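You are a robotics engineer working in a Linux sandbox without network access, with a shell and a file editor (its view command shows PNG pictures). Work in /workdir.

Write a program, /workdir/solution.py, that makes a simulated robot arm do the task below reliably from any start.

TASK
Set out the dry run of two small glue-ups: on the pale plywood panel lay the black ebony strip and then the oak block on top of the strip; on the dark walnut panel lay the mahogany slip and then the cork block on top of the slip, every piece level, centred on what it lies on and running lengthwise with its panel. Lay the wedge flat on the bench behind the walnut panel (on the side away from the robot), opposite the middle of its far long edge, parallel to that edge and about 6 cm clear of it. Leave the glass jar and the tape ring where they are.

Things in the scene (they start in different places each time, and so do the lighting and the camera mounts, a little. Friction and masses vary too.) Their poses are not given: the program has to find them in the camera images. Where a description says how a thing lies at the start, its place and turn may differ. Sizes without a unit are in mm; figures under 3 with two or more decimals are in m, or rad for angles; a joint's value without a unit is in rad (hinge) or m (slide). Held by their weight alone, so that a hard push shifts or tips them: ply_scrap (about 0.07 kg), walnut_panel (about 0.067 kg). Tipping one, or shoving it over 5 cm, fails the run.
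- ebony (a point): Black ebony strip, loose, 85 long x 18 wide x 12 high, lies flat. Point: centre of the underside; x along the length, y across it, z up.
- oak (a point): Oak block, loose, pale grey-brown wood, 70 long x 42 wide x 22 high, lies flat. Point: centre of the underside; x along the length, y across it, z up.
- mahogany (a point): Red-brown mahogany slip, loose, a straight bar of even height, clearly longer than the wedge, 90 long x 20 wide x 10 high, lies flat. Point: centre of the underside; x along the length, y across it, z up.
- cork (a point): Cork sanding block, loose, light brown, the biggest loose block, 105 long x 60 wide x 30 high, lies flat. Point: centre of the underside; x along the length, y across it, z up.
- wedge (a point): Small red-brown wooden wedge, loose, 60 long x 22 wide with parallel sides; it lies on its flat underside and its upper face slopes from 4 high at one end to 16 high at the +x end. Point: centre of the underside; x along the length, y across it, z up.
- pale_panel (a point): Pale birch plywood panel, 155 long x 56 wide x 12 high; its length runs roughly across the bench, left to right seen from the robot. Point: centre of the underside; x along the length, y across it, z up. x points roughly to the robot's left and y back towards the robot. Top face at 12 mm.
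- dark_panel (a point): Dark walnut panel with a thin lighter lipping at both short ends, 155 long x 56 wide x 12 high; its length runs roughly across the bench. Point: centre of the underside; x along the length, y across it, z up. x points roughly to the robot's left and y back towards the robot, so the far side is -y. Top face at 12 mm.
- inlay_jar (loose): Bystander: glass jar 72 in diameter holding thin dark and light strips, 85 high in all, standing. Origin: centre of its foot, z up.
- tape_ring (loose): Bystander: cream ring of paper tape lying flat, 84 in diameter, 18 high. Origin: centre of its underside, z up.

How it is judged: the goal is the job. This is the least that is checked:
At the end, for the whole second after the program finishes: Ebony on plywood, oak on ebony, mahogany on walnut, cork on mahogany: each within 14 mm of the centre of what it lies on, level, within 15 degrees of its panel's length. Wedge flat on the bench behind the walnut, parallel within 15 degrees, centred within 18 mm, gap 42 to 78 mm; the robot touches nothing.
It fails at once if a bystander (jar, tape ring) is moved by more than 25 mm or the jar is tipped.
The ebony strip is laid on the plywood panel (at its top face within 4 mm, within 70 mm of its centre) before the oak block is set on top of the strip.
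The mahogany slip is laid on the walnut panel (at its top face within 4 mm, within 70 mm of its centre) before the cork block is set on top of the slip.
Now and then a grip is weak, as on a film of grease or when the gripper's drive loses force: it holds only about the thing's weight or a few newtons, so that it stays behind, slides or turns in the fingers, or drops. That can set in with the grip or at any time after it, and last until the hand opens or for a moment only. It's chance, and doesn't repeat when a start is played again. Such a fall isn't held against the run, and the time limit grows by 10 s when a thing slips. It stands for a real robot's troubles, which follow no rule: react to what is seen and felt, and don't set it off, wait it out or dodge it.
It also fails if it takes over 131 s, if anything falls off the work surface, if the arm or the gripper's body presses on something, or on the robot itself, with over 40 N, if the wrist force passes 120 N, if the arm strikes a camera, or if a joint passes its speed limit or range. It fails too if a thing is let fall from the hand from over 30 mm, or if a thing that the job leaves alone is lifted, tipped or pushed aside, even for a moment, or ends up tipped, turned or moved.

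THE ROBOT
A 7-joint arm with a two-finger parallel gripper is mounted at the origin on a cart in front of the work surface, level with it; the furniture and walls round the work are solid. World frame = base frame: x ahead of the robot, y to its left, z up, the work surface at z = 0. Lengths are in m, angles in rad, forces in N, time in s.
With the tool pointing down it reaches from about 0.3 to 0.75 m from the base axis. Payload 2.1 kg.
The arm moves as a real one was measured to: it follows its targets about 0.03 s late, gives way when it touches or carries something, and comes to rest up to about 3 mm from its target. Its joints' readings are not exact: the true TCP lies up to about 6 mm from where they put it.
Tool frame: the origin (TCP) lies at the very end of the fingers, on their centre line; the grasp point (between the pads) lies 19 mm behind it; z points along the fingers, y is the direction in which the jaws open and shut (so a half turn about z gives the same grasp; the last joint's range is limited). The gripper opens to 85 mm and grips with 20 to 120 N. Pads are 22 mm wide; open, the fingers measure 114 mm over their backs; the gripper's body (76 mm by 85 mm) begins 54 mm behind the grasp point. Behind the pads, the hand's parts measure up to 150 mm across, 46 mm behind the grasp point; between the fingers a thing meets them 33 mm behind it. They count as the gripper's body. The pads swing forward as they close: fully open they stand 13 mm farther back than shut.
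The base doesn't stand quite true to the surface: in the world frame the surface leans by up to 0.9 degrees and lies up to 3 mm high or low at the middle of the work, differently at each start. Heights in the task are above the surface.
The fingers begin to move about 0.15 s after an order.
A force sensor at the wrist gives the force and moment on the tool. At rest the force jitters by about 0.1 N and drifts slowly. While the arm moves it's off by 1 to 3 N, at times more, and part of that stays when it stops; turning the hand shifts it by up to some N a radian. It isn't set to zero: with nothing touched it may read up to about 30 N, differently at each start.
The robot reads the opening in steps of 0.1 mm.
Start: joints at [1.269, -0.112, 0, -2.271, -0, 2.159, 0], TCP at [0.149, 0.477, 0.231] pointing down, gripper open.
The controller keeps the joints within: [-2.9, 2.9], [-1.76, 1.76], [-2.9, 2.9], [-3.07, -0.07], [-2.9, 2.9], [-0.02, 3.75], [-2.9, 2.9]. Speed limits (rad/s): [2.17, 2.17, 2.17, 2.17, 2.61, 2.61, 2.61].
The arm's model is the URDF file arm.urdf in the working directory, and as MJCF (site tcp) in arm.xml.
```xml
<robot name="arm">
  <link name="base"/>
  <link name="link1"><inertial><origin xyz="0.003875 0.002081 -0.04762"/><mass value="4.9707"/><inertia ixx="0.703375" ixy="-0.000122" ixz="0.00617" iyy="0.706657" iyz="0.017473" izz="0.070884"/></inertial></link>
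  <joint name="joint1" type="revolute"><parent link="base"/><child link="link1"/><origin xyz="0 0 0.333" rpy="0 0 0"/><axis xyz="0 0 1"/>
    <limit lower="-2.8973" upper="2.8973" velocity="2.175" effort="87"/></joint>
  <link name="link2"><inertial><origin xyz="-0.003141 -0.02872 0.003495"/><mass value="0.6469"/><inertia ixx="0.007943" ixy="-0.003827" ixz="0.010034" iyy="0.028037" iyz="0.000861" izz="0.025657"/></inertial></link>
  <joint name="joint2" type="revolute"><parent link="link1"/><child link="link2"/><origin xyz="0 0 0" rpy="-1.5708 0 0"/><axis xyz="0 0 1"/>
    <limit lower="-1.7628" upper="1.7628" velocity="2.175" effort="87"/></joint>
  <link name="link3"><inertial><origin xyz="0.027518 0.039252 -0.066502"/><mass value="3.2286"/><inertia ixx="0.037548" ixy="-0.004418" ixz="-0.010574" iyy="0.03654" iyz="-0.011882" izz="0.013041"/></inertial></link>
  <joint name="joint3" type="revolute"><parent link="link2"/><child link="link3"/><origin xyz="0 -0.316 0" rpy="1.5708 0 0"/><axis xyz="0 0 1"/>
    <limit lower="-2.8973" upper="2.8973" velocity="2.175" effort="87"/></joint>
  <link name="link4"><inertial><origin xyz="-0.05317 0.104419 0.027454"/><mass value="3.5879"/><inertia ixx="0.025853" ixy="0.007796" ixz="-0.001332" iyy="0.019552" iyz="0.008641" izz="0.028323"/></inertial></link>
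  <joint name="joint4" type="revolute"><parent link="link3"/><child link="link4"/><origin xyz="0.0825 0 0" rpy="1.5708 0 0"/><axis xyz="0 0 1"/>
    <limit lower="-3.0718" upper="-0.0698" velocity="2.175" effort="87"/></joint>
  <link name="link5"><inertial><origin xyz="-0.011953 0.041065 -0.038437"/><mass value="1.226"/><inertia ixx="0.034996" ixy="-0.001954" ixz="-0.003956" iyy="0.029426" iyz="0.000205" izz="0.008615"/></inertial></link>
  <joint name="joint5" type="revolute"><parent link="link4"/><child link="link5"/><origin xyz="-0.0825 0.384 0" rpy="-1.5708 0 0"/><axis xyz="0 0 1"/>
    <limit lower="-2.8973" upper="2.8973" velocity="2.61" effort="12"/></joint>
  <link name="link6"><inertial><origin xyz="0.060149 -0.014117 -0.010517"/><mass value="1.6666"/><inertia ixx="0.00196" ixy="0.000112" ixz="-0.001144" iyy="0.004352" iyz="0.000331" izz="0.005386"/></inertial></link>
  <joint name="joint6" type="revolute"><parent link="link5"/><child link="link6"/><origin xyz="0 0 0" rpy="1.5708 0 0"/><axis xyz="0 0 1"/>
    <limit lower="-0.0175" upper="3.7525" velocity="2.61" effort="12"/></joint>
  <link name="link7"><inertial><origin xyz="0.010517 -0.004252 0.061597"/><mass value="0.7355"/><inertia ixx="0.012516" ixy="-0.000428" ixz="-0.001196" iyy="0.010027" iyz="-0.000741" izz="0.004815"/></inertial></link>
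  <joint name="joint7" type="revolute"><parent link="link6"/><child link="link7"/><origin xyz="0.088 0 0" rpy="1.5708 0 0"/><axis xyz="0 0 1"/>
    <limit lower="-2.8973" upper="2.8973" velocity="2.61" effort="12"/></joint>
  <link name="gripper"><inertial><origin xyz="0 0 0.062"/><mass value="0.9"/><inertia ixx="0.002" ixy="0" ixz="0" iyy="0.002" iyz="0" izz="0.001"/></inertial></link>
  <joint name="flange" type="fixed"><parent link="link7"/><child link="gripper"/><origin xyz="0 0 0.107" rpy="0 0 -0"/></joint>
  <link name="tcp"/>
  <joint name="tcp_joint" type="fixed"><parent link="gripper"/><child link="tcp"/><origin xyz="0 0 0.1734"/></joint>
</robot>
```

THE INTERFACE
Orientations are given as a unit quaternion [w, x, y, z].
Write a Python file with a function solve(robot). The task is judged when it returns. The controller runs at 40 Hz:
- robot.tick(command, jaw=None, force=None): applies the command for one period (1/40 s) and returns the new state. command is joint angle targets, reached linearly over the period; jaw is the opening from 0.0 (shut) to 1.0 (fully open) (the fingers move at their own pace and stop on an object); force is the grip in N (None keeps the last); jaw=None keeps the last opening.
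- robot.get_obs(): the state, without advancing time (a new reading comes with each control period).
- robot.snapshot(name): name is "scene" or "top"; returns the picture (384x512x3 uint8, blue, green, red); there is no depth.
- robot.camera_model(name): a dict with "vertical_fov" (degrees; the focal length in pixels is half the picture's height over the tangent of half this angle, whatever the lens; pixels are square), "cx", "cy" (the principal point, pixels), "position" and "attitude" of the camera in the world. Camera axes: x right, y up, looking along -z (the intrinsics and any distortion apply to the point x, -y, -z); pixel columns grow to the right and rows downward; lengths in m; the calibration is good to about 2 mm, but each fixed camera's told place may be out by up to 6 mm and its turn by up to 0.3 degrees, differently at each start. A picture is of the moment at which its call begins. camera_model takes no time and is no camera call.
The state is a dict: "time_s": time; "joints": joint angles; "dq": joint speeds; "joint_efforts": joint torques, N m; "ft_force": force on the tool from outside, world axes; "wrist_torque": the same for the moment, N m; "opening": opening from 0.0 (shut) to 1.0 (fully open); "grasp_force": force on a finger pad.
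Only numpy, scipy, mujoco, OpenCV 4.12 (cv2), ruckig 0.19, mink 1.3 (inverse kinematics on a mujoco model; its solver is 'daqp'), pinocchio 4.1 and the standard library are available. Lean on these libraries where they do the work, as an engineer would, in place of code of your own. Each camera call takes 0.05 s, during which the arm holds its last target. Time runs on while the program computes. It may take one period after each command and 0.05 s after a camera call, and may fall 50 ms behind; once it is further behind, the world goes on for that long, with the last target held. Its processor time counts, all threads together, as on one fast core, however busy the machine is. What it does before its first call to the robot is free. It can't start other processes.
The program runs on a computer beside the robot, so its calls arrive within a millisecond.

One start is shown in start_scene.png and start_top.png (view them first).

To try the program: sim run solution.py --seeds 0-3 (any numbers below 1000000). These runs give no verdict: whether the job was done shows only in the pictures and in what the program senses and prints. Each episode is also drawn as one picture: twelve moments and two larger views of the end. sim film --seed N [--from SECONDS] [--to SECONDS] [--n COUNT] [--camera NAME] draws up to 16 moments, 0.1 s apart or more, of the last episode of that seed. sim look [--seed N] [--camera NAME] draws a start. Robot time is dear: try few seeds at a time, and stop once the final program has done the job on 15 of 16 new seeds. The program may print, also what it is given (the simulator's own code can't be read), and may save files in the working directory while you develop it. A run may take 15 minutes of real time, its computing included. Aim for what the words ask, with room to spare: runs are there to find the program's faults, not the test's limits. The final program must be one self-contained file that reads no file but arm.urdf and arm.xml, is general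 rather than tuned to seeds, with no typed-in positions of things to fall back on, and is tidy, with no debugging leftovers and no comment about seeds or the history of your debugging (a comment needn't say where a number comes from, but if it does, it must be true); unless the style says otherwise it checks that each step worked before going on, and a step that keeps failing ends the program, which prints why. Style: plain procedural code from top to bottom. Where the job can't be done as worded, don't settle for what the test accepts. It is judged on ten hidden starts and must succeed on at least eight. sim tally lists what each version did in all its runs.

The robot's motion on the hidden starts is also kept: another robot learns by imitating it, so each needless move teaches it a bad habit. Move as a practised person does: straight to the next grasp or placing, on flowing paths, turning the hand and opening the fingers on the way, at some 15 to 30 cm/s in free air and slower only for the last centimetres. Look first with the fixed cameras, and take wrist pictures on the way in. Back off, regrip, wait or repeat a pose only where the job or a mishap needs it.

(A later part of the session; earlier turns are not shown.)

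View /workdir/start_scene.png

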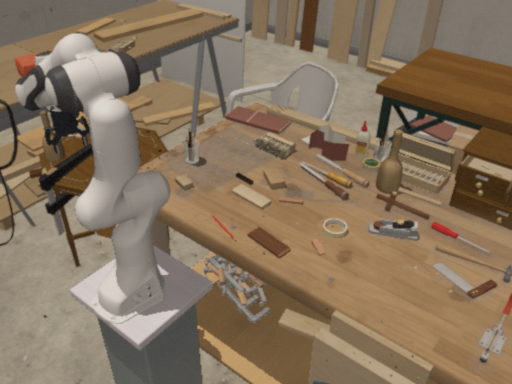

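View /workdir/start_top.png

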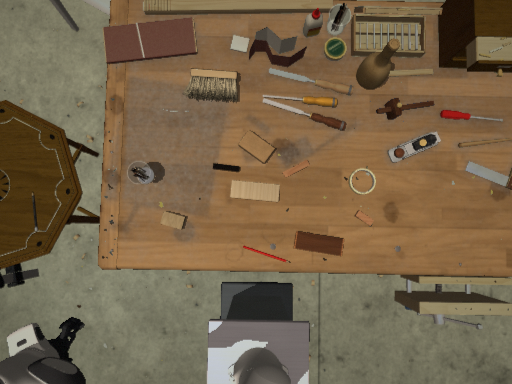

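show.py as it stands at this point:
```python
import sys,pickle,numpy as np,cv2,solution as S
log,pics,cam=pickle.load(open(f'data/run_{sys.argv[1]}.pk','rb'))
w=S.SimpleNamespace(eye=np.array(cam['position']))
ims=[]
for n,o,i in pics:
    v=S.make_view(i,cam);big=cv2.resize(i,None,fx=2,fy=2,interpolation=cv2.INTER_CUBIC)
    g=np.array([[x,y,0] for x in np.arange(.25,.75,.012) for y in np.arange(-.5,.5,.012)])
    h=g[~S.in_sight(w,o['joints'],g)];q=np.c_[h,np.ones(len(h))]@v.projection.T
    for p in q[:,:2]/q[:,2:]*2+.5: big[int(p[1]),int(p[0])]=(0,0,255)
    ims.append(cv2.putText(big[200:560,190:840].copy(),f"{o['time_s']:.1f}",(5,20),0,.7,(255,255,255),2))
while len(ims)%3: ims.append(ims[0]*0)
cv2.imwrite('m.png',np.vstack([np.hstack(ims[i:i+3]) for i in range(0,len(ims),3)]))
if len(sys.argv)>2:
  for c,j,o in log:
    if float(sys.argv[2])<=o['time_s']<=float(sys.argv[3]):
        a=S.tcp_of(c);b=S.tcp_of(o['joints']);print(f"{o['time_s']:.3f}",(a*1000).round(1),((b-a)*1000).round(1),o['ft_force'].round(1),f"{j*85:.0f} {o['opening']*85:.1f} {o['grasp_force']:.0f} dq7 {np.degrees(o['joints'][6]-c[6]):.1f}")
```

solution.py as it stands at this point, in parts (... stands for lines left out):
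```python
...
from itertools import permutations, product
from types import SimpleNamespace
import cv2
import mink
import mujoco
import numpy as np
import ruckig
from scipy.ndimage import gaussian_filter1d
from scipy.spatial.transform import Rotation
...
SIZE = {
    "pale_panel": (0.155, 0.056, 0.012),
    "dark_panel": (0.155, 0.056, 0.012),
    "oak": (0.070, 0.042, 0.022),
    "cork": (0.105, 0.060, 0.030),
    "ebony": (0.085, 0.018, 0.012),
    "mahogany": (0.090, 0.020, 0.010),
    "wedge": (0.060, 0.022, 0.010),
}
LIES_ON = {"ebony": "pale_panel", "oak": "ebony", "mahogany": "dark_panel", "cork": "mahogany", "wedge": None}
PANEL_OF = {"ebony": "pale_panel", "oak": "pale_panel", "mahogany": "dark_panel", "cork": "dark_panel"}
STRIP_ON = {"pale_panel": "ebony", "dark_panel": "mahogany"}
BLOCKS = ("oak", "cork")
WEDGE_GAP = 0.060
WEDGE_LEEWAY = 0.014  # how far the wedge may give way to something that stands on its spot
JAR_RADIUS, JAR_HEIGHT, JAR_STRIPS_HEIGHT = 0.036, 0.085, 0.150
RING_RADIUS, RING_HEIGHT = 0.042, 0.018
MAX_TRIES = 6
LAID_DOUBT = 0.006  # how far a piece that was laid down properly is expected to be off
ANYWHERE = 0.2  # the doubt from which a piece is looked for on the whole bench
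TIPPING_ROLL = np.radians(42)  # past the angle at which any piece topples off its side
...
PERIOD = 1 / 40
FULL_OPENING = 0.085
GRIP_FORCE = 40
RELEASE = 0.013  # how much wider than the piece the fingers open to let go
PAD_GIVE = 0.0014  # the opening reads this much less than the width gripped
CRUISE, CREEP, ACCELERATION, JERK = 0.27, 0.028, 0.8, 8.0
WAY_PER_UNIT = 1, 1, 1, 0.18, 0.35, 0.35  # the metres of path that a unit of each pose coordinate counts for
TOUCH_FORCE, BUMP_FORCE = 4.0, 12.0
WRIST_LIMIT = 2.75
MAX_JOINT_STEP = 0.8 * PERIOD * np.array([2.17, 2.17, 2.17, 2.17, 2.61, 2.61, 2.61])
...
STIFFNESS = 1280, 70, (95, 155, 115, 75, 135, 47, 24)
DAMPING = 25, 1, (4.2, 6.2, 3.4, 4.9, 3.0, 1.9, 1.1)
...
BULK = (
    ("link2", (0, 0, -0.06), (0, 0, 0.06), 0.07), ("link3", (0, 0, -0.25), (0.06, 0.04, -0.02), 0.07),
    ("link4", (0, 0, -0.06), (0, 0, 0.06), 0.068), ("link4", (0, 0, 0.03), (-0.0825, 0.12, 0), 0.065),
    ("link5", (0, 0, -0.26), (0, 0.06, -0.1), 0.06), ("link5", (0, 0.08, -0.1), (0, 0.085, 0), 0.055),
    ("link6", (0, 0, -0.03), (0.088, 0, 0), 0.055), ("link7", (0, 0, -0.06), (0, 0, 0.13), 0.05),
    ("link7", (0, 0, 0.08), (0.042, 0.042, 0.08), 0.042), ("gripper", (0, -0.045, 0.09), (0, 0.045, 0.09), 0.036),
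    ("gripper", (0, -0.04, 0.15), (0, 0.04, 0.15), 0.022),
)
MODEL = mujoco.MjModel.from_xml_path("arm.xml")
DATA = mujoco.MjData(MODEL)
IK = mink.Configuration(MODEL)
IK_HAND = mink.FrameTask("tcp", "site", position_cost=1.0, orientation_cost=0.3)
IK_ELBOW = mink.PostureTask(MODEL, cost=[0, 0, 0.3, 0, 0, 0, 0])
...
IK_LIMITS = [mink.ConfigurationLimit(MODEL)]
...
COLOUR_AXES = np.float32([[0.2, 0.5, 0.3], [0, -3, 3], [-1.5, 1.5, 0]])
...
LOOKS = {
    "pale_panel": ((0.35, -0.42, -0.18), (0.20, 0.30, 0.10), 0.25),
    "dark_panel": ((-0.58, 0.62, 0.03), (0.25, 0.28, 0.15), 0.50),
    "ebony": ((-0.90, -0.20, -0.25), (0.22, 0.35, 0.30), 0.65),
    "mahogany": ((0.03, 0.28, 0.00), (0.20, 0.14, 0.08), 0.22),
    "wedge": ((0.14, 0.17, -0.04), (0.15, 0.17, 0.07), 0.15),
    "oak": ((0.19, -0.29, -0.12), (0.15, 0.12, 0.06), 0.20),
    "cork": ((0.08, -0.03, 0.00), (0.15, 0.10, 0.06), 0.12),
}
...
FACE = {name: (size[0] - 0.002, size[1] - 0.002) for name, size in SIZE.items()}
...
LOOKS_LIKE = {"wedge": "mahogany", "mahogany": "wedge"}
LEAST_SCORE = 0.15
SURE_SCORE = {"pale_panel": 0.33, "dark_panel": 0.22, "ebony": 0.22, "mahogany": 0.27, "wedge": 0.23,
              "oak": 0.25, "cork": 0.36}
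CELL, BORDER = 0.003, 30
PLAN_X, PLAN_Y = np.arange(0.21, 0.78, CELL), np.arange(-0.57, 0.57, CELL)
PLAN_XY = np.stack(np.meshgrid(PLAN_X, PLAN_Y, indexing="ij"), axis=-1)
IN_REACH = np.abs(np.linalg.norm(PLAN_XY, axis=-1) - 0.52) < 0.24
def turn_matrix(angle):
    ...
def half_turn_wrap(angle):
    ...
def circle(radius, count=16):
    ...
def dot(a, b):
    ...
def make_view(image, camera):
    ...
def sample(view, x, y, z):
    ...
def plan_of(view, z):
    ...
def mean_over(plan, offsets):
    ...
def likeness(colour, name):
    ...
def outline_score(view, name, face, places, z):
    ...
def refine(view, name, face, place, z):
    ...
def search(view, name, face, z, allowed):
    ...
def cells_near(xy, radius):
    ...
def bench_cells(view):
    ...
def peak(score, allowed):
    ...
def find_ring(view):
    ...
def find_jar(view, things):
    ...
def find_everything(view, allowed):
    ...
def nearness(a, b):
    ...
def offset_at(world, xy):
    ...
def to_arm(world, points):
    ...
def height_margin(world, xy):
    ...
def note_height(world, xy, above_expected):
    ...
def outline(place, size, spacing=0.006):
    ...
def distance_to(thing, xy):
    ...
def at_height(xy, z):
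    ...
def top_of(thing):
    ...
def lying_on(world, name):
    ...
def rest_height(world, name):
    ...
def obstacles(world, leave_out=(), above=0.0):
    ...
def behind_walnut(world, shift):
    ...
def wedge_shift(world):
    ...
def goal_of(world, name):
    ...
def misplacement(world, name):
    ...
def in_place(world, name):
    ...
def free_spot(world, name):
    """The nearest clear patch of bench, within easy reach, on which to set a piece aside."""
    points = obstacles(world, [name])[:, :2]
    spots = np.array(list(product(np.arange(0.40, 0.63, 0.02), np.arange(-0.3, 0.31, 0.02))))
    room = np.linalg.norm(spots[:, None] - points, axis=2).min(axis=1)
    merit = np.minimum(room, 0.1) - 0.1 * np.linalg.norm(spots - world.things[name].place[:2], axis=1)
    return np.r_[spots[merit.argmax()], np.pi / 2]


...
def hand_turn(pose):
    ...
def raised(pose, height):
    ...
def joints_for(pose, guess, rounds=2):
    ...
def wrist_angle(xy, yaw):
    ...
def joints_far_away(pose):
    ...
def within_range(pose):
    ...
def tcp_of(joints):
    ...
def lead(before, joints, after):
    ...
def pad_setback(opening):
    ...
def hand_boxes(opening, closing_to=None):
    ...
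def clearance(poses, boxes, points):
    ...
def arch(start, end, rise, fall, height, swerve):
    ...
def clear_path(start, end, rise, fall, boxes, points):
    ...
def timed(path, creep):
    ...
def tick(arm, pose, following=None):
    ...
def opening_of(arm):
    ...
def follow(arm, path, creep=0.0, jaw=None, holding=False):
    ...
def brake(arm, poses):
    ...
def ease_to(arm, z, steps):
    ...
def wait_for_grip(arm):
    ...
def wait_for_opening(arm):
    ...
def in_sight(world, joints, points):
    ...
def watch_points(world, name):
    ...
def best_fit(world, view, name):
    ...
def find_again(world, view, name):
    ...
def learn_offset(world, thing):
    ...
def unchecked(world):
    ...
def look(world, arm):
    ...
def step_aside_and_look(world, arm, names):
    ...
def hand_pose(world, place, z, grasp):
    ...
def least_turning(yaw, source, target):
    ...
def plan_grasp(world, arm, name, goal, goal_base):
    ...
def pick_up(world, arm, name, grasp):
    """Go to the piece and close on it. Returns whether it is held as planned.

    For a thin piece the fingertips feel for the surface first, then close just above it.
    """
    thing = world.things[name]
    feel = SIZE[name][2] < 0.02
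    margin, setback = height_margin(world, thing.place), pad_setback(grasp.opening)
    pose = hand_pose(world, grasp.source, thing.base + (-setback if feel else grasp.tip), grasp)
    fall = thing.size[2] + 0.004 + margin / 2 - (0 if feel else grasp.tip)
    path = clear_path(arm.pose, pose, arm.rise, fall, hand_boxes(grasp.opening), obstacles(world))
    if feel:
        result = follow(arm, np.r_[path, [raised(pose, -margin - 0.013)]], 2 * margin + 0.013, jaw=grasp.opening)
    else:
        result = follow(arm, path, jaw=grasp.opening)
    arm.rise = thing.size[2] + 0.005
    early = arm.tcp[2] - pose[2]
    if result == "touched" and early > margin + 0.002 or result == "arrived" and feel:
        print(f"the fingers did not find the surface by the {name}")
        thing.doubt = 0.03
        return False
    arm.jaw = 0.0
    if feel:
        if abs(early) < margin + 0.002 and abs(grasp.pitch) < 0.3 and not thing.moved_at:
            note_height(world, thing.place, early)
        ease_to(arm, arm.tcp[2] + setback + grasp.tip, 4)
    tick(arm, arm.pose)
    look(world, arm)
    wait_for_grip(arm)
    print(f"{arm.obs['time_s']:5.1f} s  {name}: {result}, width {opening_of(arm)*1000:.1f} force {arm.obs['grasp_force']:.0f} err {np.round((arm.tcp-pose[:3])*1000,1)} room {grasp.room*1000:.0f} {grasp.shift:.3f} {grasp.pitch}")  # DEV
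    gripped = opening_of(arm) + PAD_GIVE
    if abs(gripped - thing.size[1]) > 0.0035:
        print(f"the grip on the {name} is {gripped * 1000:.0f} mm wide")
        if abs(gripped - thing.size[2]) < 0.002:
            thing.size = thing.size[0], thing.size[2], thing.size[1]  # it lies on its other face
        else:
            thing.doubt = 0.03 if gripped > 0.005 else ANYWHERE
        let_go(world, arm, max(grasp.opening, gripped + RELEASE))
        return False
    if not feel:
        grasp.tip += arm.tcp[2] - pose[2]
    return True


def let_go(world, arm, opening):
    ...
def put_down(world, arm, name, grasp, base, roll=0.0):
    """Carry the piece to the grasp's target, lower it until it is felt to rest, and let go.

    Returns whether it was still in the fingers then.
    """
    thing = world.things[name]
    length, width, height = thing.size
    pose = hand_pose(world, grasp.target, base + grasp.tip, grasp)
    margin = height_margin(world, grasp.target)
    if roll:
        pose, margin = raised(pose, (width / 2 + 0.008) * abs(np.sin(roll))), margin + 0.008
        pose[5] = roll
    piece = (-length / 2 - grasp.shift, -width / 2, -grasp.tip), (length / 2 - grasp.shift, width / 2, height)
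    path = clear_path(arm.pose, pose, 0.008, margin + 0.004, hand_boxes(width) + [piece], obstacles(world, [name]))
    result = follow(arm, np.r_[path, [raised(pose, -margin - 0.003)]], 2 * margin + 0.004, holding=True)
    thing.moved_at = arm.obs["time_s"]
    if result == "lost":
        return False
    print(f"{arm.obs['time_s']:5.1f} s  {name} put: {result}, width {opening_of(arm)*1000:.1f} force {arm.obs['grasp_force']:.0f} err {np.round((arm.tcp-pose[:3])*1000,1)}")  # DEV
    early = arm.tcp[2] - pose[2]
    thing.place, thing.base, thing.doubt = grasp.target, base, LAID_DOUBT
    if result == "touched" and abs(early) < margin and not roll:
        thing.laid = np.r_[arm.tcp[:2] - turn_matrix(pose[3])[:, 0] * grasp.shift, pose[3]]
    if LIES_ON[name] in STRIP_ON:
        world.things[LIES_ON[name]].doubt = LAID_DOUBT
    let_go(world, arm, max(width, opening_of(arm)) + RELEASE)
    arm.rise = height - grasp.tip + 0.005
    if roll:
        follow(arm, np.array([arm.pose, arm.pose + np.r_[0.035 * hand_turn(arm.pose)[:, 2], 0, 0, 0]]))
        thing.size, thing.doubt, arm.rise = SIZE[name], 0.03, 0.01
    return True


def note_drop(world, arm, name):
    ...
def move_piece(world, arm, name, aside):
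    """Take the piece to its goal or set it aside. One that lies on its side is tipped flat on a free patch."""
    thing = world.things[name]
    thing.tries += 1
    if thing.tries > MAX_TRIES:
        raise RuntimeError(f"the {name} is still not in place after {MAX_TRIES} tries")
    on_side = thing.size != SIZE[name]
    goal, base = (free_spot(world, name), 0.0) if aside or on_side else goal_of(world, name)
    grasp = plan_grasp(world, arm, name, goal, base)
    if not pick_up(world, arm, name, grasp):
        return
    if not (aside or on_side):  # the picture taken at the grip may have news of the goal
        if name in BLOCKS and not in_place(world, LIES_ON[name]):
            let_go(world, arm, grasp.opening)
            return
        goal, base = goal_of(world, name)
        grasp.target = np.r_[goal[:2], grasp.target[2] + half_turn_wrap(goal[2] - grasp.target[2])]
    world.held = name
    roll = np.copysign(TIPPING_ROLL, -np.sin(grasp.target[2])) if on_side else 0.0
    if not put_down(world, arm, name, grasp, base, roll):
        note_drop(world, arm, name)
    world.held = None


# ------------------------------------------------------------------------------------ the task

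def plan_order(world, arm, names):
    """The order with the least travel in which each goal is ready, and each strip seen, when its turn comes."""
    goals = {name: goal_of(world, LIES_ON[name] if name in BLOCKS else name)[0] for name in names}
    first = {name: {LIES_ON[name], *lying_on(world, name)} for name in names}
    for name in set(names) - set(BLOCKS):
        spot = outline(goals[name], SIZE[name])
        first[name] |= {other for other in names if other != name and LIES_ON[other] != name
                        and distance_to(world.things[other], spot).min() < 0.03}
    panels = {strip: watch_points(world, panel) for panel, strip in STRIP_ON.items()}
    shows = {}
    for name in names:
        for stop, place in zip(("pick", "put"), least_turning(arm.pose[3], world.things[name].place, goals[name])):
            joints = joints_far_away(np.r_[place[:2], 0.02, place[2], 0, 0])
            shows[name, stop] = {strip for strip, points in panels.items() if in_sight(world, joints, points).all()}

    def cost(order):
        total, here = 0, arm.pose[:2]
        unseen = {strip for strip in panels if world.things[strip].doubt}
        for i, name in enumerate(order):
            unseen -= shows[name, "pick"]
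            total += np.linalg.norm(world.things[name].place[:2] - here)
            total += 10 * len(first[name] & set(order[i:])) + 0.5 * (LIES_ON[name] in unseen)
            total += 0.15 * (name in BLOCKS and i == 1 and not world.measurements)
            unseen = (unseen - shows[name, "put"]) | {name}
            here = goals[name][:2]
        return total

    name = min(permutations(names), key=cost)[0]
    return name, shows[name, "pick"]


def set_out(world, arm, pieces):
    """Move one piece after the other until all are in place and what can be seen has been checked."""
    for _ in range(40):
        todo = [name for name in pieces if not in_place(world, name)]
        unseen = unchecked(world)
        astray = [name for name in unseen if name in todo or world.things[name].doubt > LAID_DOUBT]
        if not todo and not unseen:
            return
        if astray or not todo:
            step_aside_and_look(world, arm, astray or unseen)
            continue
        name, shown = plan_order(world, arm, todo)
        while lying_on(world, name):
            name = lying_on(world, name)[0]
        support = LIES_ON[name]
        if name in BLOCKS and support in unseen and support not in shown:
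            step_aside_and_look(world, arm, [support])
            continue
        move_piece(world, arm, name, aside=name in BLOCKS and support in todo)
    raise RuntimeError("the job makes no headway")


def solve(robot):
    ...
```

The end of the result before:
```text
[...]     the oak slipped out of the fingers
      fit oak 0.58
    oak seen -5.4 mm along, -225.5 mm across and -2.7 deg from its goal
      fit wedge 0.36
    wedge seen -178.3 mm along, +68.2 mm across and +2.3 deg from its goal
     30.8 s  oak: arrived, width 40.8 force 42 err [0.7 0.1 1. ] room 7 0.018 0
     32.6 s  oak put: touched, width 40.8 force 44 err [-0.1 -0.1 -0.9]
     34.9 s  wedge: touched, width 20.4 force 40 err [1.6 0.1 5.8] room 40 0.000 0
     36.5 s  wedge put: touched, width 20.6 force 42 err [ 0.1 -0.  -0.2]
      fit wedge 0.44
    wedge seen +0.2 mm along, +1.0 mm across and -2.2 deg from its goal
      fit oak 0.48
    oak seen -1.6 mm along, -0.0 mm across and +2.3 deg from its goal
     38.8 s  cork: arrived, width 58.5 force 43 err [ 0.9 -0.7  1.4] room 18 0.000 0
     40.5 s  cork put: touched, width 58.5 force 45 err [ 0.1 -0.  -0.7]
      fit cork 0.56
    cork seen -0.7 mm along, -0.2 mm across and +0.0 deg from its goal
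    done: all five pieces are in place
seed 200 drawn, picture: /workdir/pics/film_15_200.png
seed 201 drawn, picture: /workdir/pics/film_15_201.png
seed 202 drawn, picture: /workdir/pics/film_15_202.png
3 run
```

```bash
cd /workdir; python3 show.py 69112; python3 -c "
import cv2,numpy as np
cv2.imwrite('m2.png',np.vstack([cv2.resize(np.hstack([(i:=cv2.imread(f'pics/film_15_{s}.png'))[820:990,110:490],i[830:1000,780:1100]]),None,fx=2.6,fy=2.6,interpolation=cv2.INTER_CUBIC) for s in (200,201,202)]))"
```

View /workdir/m2.png

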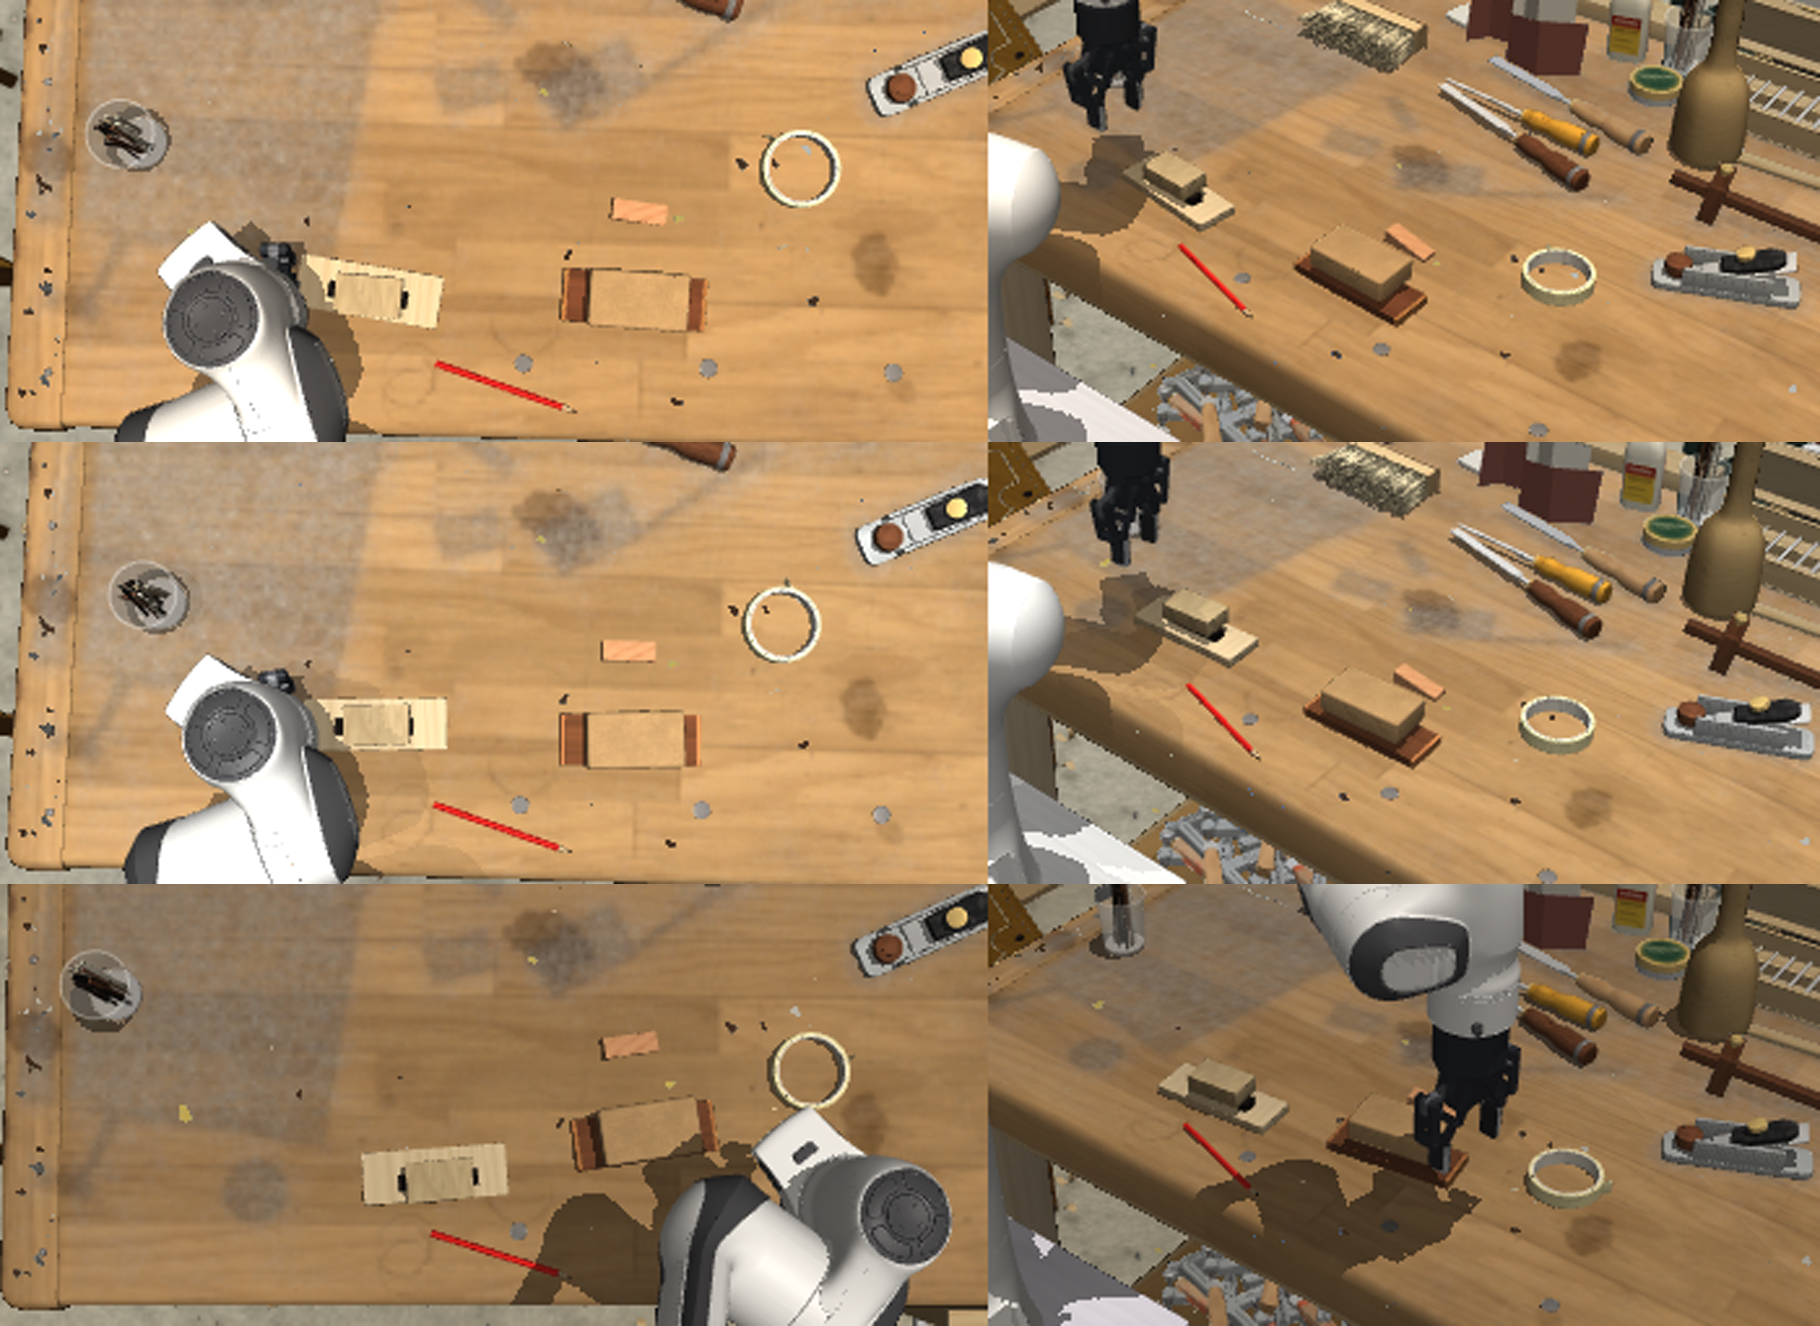

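```bash
cd /workdir; python3 - <<'E'
s=open('solution.py').read()
def rep(a,b):
    global s
    assert a in s,a
    s=s.replace(a,b,1)
i=s.index("    early = arm.tcp[2] - pose[2]\n    thing.place, thing.base");j=s.index("    if LIES_ON[name] in STRIP_ON")
s=s[:i]+'''    thing.place, thing.base = grasp.target, base
    as_expected = abs(arm.tcp[2] - pose[2]) < margin + 0.002 and abs(opening_of(arm) + PAD_GIVE - width) < 0.0035
    if result == "touched" and as_expected and not roll:
        thing.laid = np.r_[arm.tcp[:2] - turn_matrix(pose[3])[:, 0] * grasp.shift, pose[3]]
        thing.doubt = LAID_DOUBT
    else:
        thing.laid, thing.doubt = None, 0.02
'''+s[j:]
rep("-np.sin(grasp.target[2])) if on_side","np.sin(grasp.target[2])) if on_side")
rep("    roll = np.copysign","    # The hand rolls away from the robot, where the wrist has room.\n    roll = np.copysign")
rep("    return np.r_[spots[merit.argmax()], np.pi / 2]","    x, y = spots[merit.argmax()]\n    return np.array([x, y, np.arctan2(y, x) + np.pi / 2])")
rep("np.arange(0.40, 0.63, 0.02)","np.arange(0.38, 0.59, 0.02)")
rep('''        if name in BLOCKS and support in unseen and support not in shown:
            step_aside_and_look(world, arm, [support])
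            continue
        move_piece(world, arm, name, aside=name in BLOCKS and support in todo)''','''        knocked = name in BLOCKS and world.things[support].doubt and world.things[support].laid is None
        if name in BLOCKS and support in unseen and (knocked or support not in shown):
            step_aside_and_look(world, arm, [support])
            continue
        move_piece(world, arm, name, aside=name in BLOCKS and (knocked or support in todo))''')
rep('''            total += 0.15 * (name in BLOCKS and i == 1 and not world.measurements)
''','''            total += 0.15 * (name in BLOCKS and i == 1 and not world.measurements)  # learn the offsets first
            total += 0.3 * i * (world.things[name].tries > 0)  # finish what was begun
''')
rep('''    """The order with the least travel in which each goal is ready, and each strip seen, when its turn comes."""''','''    """The next piece, and the strips that the camera will see while it is gripped.

    It heads the order with the least travel in which each goal is ready, and each strip seen, in its turn.
    """''')
rep("def plan_order","def next_piece");rep("= plan_order(","= next_piece(")
open('solution.py','w').write(s)
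E
cat > side.py <<'E'

_put=put_down
_did=set()
def put_down(world,arm,name,grasp,base,roll=0.0):
    if name in _did or name=='wedge': return _put(world,arm,name,grasp,base,roll)
    _did.add(name);g=free_spot(world,name)
    yaw=arm.pose[3]+half_turn_wrap(g[2]-arm.pose[3])
    end=np.r_[g[:2],0.055,yaw,0,np.copysign(np.radians(74),np.sin(yaw))]
    follow(arm,arch(arm.pose,end,0.05,0.01,0.11,0))
    arm.last_held=arm.tcp;arm.jaw=min(opening_of(arm)+.012,.085)
    for _ in range(10): tick(arm,arm.pose)
    follow(arm,np.array([arm.pose,arm.pose+np.r_[0.06*hand_turn(arm.pose)[:,2],0,0,0]]))
    follow(arm,np.array([arm.pose,np.r_[arm.pose[:2],.13,yaw,0,0]]))
    world.things[name].moved_at=arm.obs['time_s'];print('HARNESS tumbled',name);return False
E
cat solution.py wrap.py side.py > devside.py; sim run devside.py --seeds 201-201
```

```text
seed 201: stopped at 27.76 s: the arm or the gripper's body pressed on something with over 40 N (gripper body on worktop_c0) (27.76 s, 0.67 s of it while the program computed)
  peaks (forces smoothed over 0.04 s; joint_speed as a share of its limit): {'wrist_N': 89.05, 'joint_speed': 1.08}
  printed:
    tag 85552
      4.7 s  wedge: touched, width 20.6 force 40 err [1.5 0.  5.5] room 40 0.000 0
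      6.5 s  wedge put: touched, width 21.7 force 13 err [ 0.   0.  -5.1]
      8.6 s  mahogany: touched, width 18.5 force 40 err [ 1.5 -0.3  3.7] room 58 0.000 0
    HARNESS tumbled mahogany
    the mahogany slipped out of the fingers
      fit mahogany 0.09
    the mahogany does not show clearly; looking from further off
      fit mahogany 0.5
    mahogany seen +113.1 mm along, +53.3 mm across and +86.9 deg from its goal
      fit wedge 0.37
    wedge seen -0.3 mm along, +0.3 mm across and -1.0 deg from its goal
     20.5 s  mahogany: touched, width 18.5 force 39 err [ 1.4 -0.1  3. ] room 15 0.000 0
     22.6 s  mahogany put: touched, width 18.5 force 41 err [ 0.3  0.  -2.4]
      fit mahogany 0.54
    mahogany seen +5.7 mm along, -0.5 mm across and +0.3 deg from its goal
     25.2 s  ebony: touched, width 16.6 force 40 err [ 1.2 -1.   1.1] room 62 0.000 0
seed 201 drawn, picture: /workdir/pics/film_16_201.png
1 run
```

```bash
cd /workdir; python3 - <<'E'
s=open('side.py').read()
s=s.replace("0.055,yaw,0,np.copysign(np.radians(74)","0.068,yaw,0,np.copysign(np.radians(66)")
s=s.replace("    follow(arm,arch(arm.pose,end,0.05,0.01,0.11,0))\n","    follow(arm,arch(arm.pose,np.r_[g[:2],.085,yaw,0,0],0.03,0,0.085,0));follow(arm,np.array([arm.pose,end]))\n")
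s=s.replace("arm.jaw=min(opening_of(arm)+.012,.085)","arm.jaw=min(opening_of(arm)+.03,.085)").replace("world.things[name].moved_at=","arm.last_held=arm.last_held*[.93,.93,1];world.things[name].moved_at=")
open('side.py','w').write(s)
E
cat solution.py wrap.py side.py > devside.py; sim run devside.py --seeds 201-201; python3 show.py 85552
```

View /workdir/m.png

```text
seed 201: stopped at 13.58 s: joint 6 passed its speed limit (13.58 s, 0.45 s of it while the program computed)
  peaks (forces smoothed over 0.04 s; joint_speed as a share of its limit): {'wrist_N': 76.57, 'joint_speed': 1.14}
  printed:
    tag 85552
      4.7 s  wedge: touched, width 20.6 force 40 err [1.5 0.  5.5] room 40 0.000 0
      6.5 s  wedge put: touched, width 20.6 force 42 err [ 0.7 -0.2 -2.6]
      8.5 s  mahogany: touched, width 18.5 force 40 err [ 1.5 -0.3  3.8] room 58 0.000 0
seed 201 drawn, picture: /workdir/pics/film_17_201.png
1 run
```

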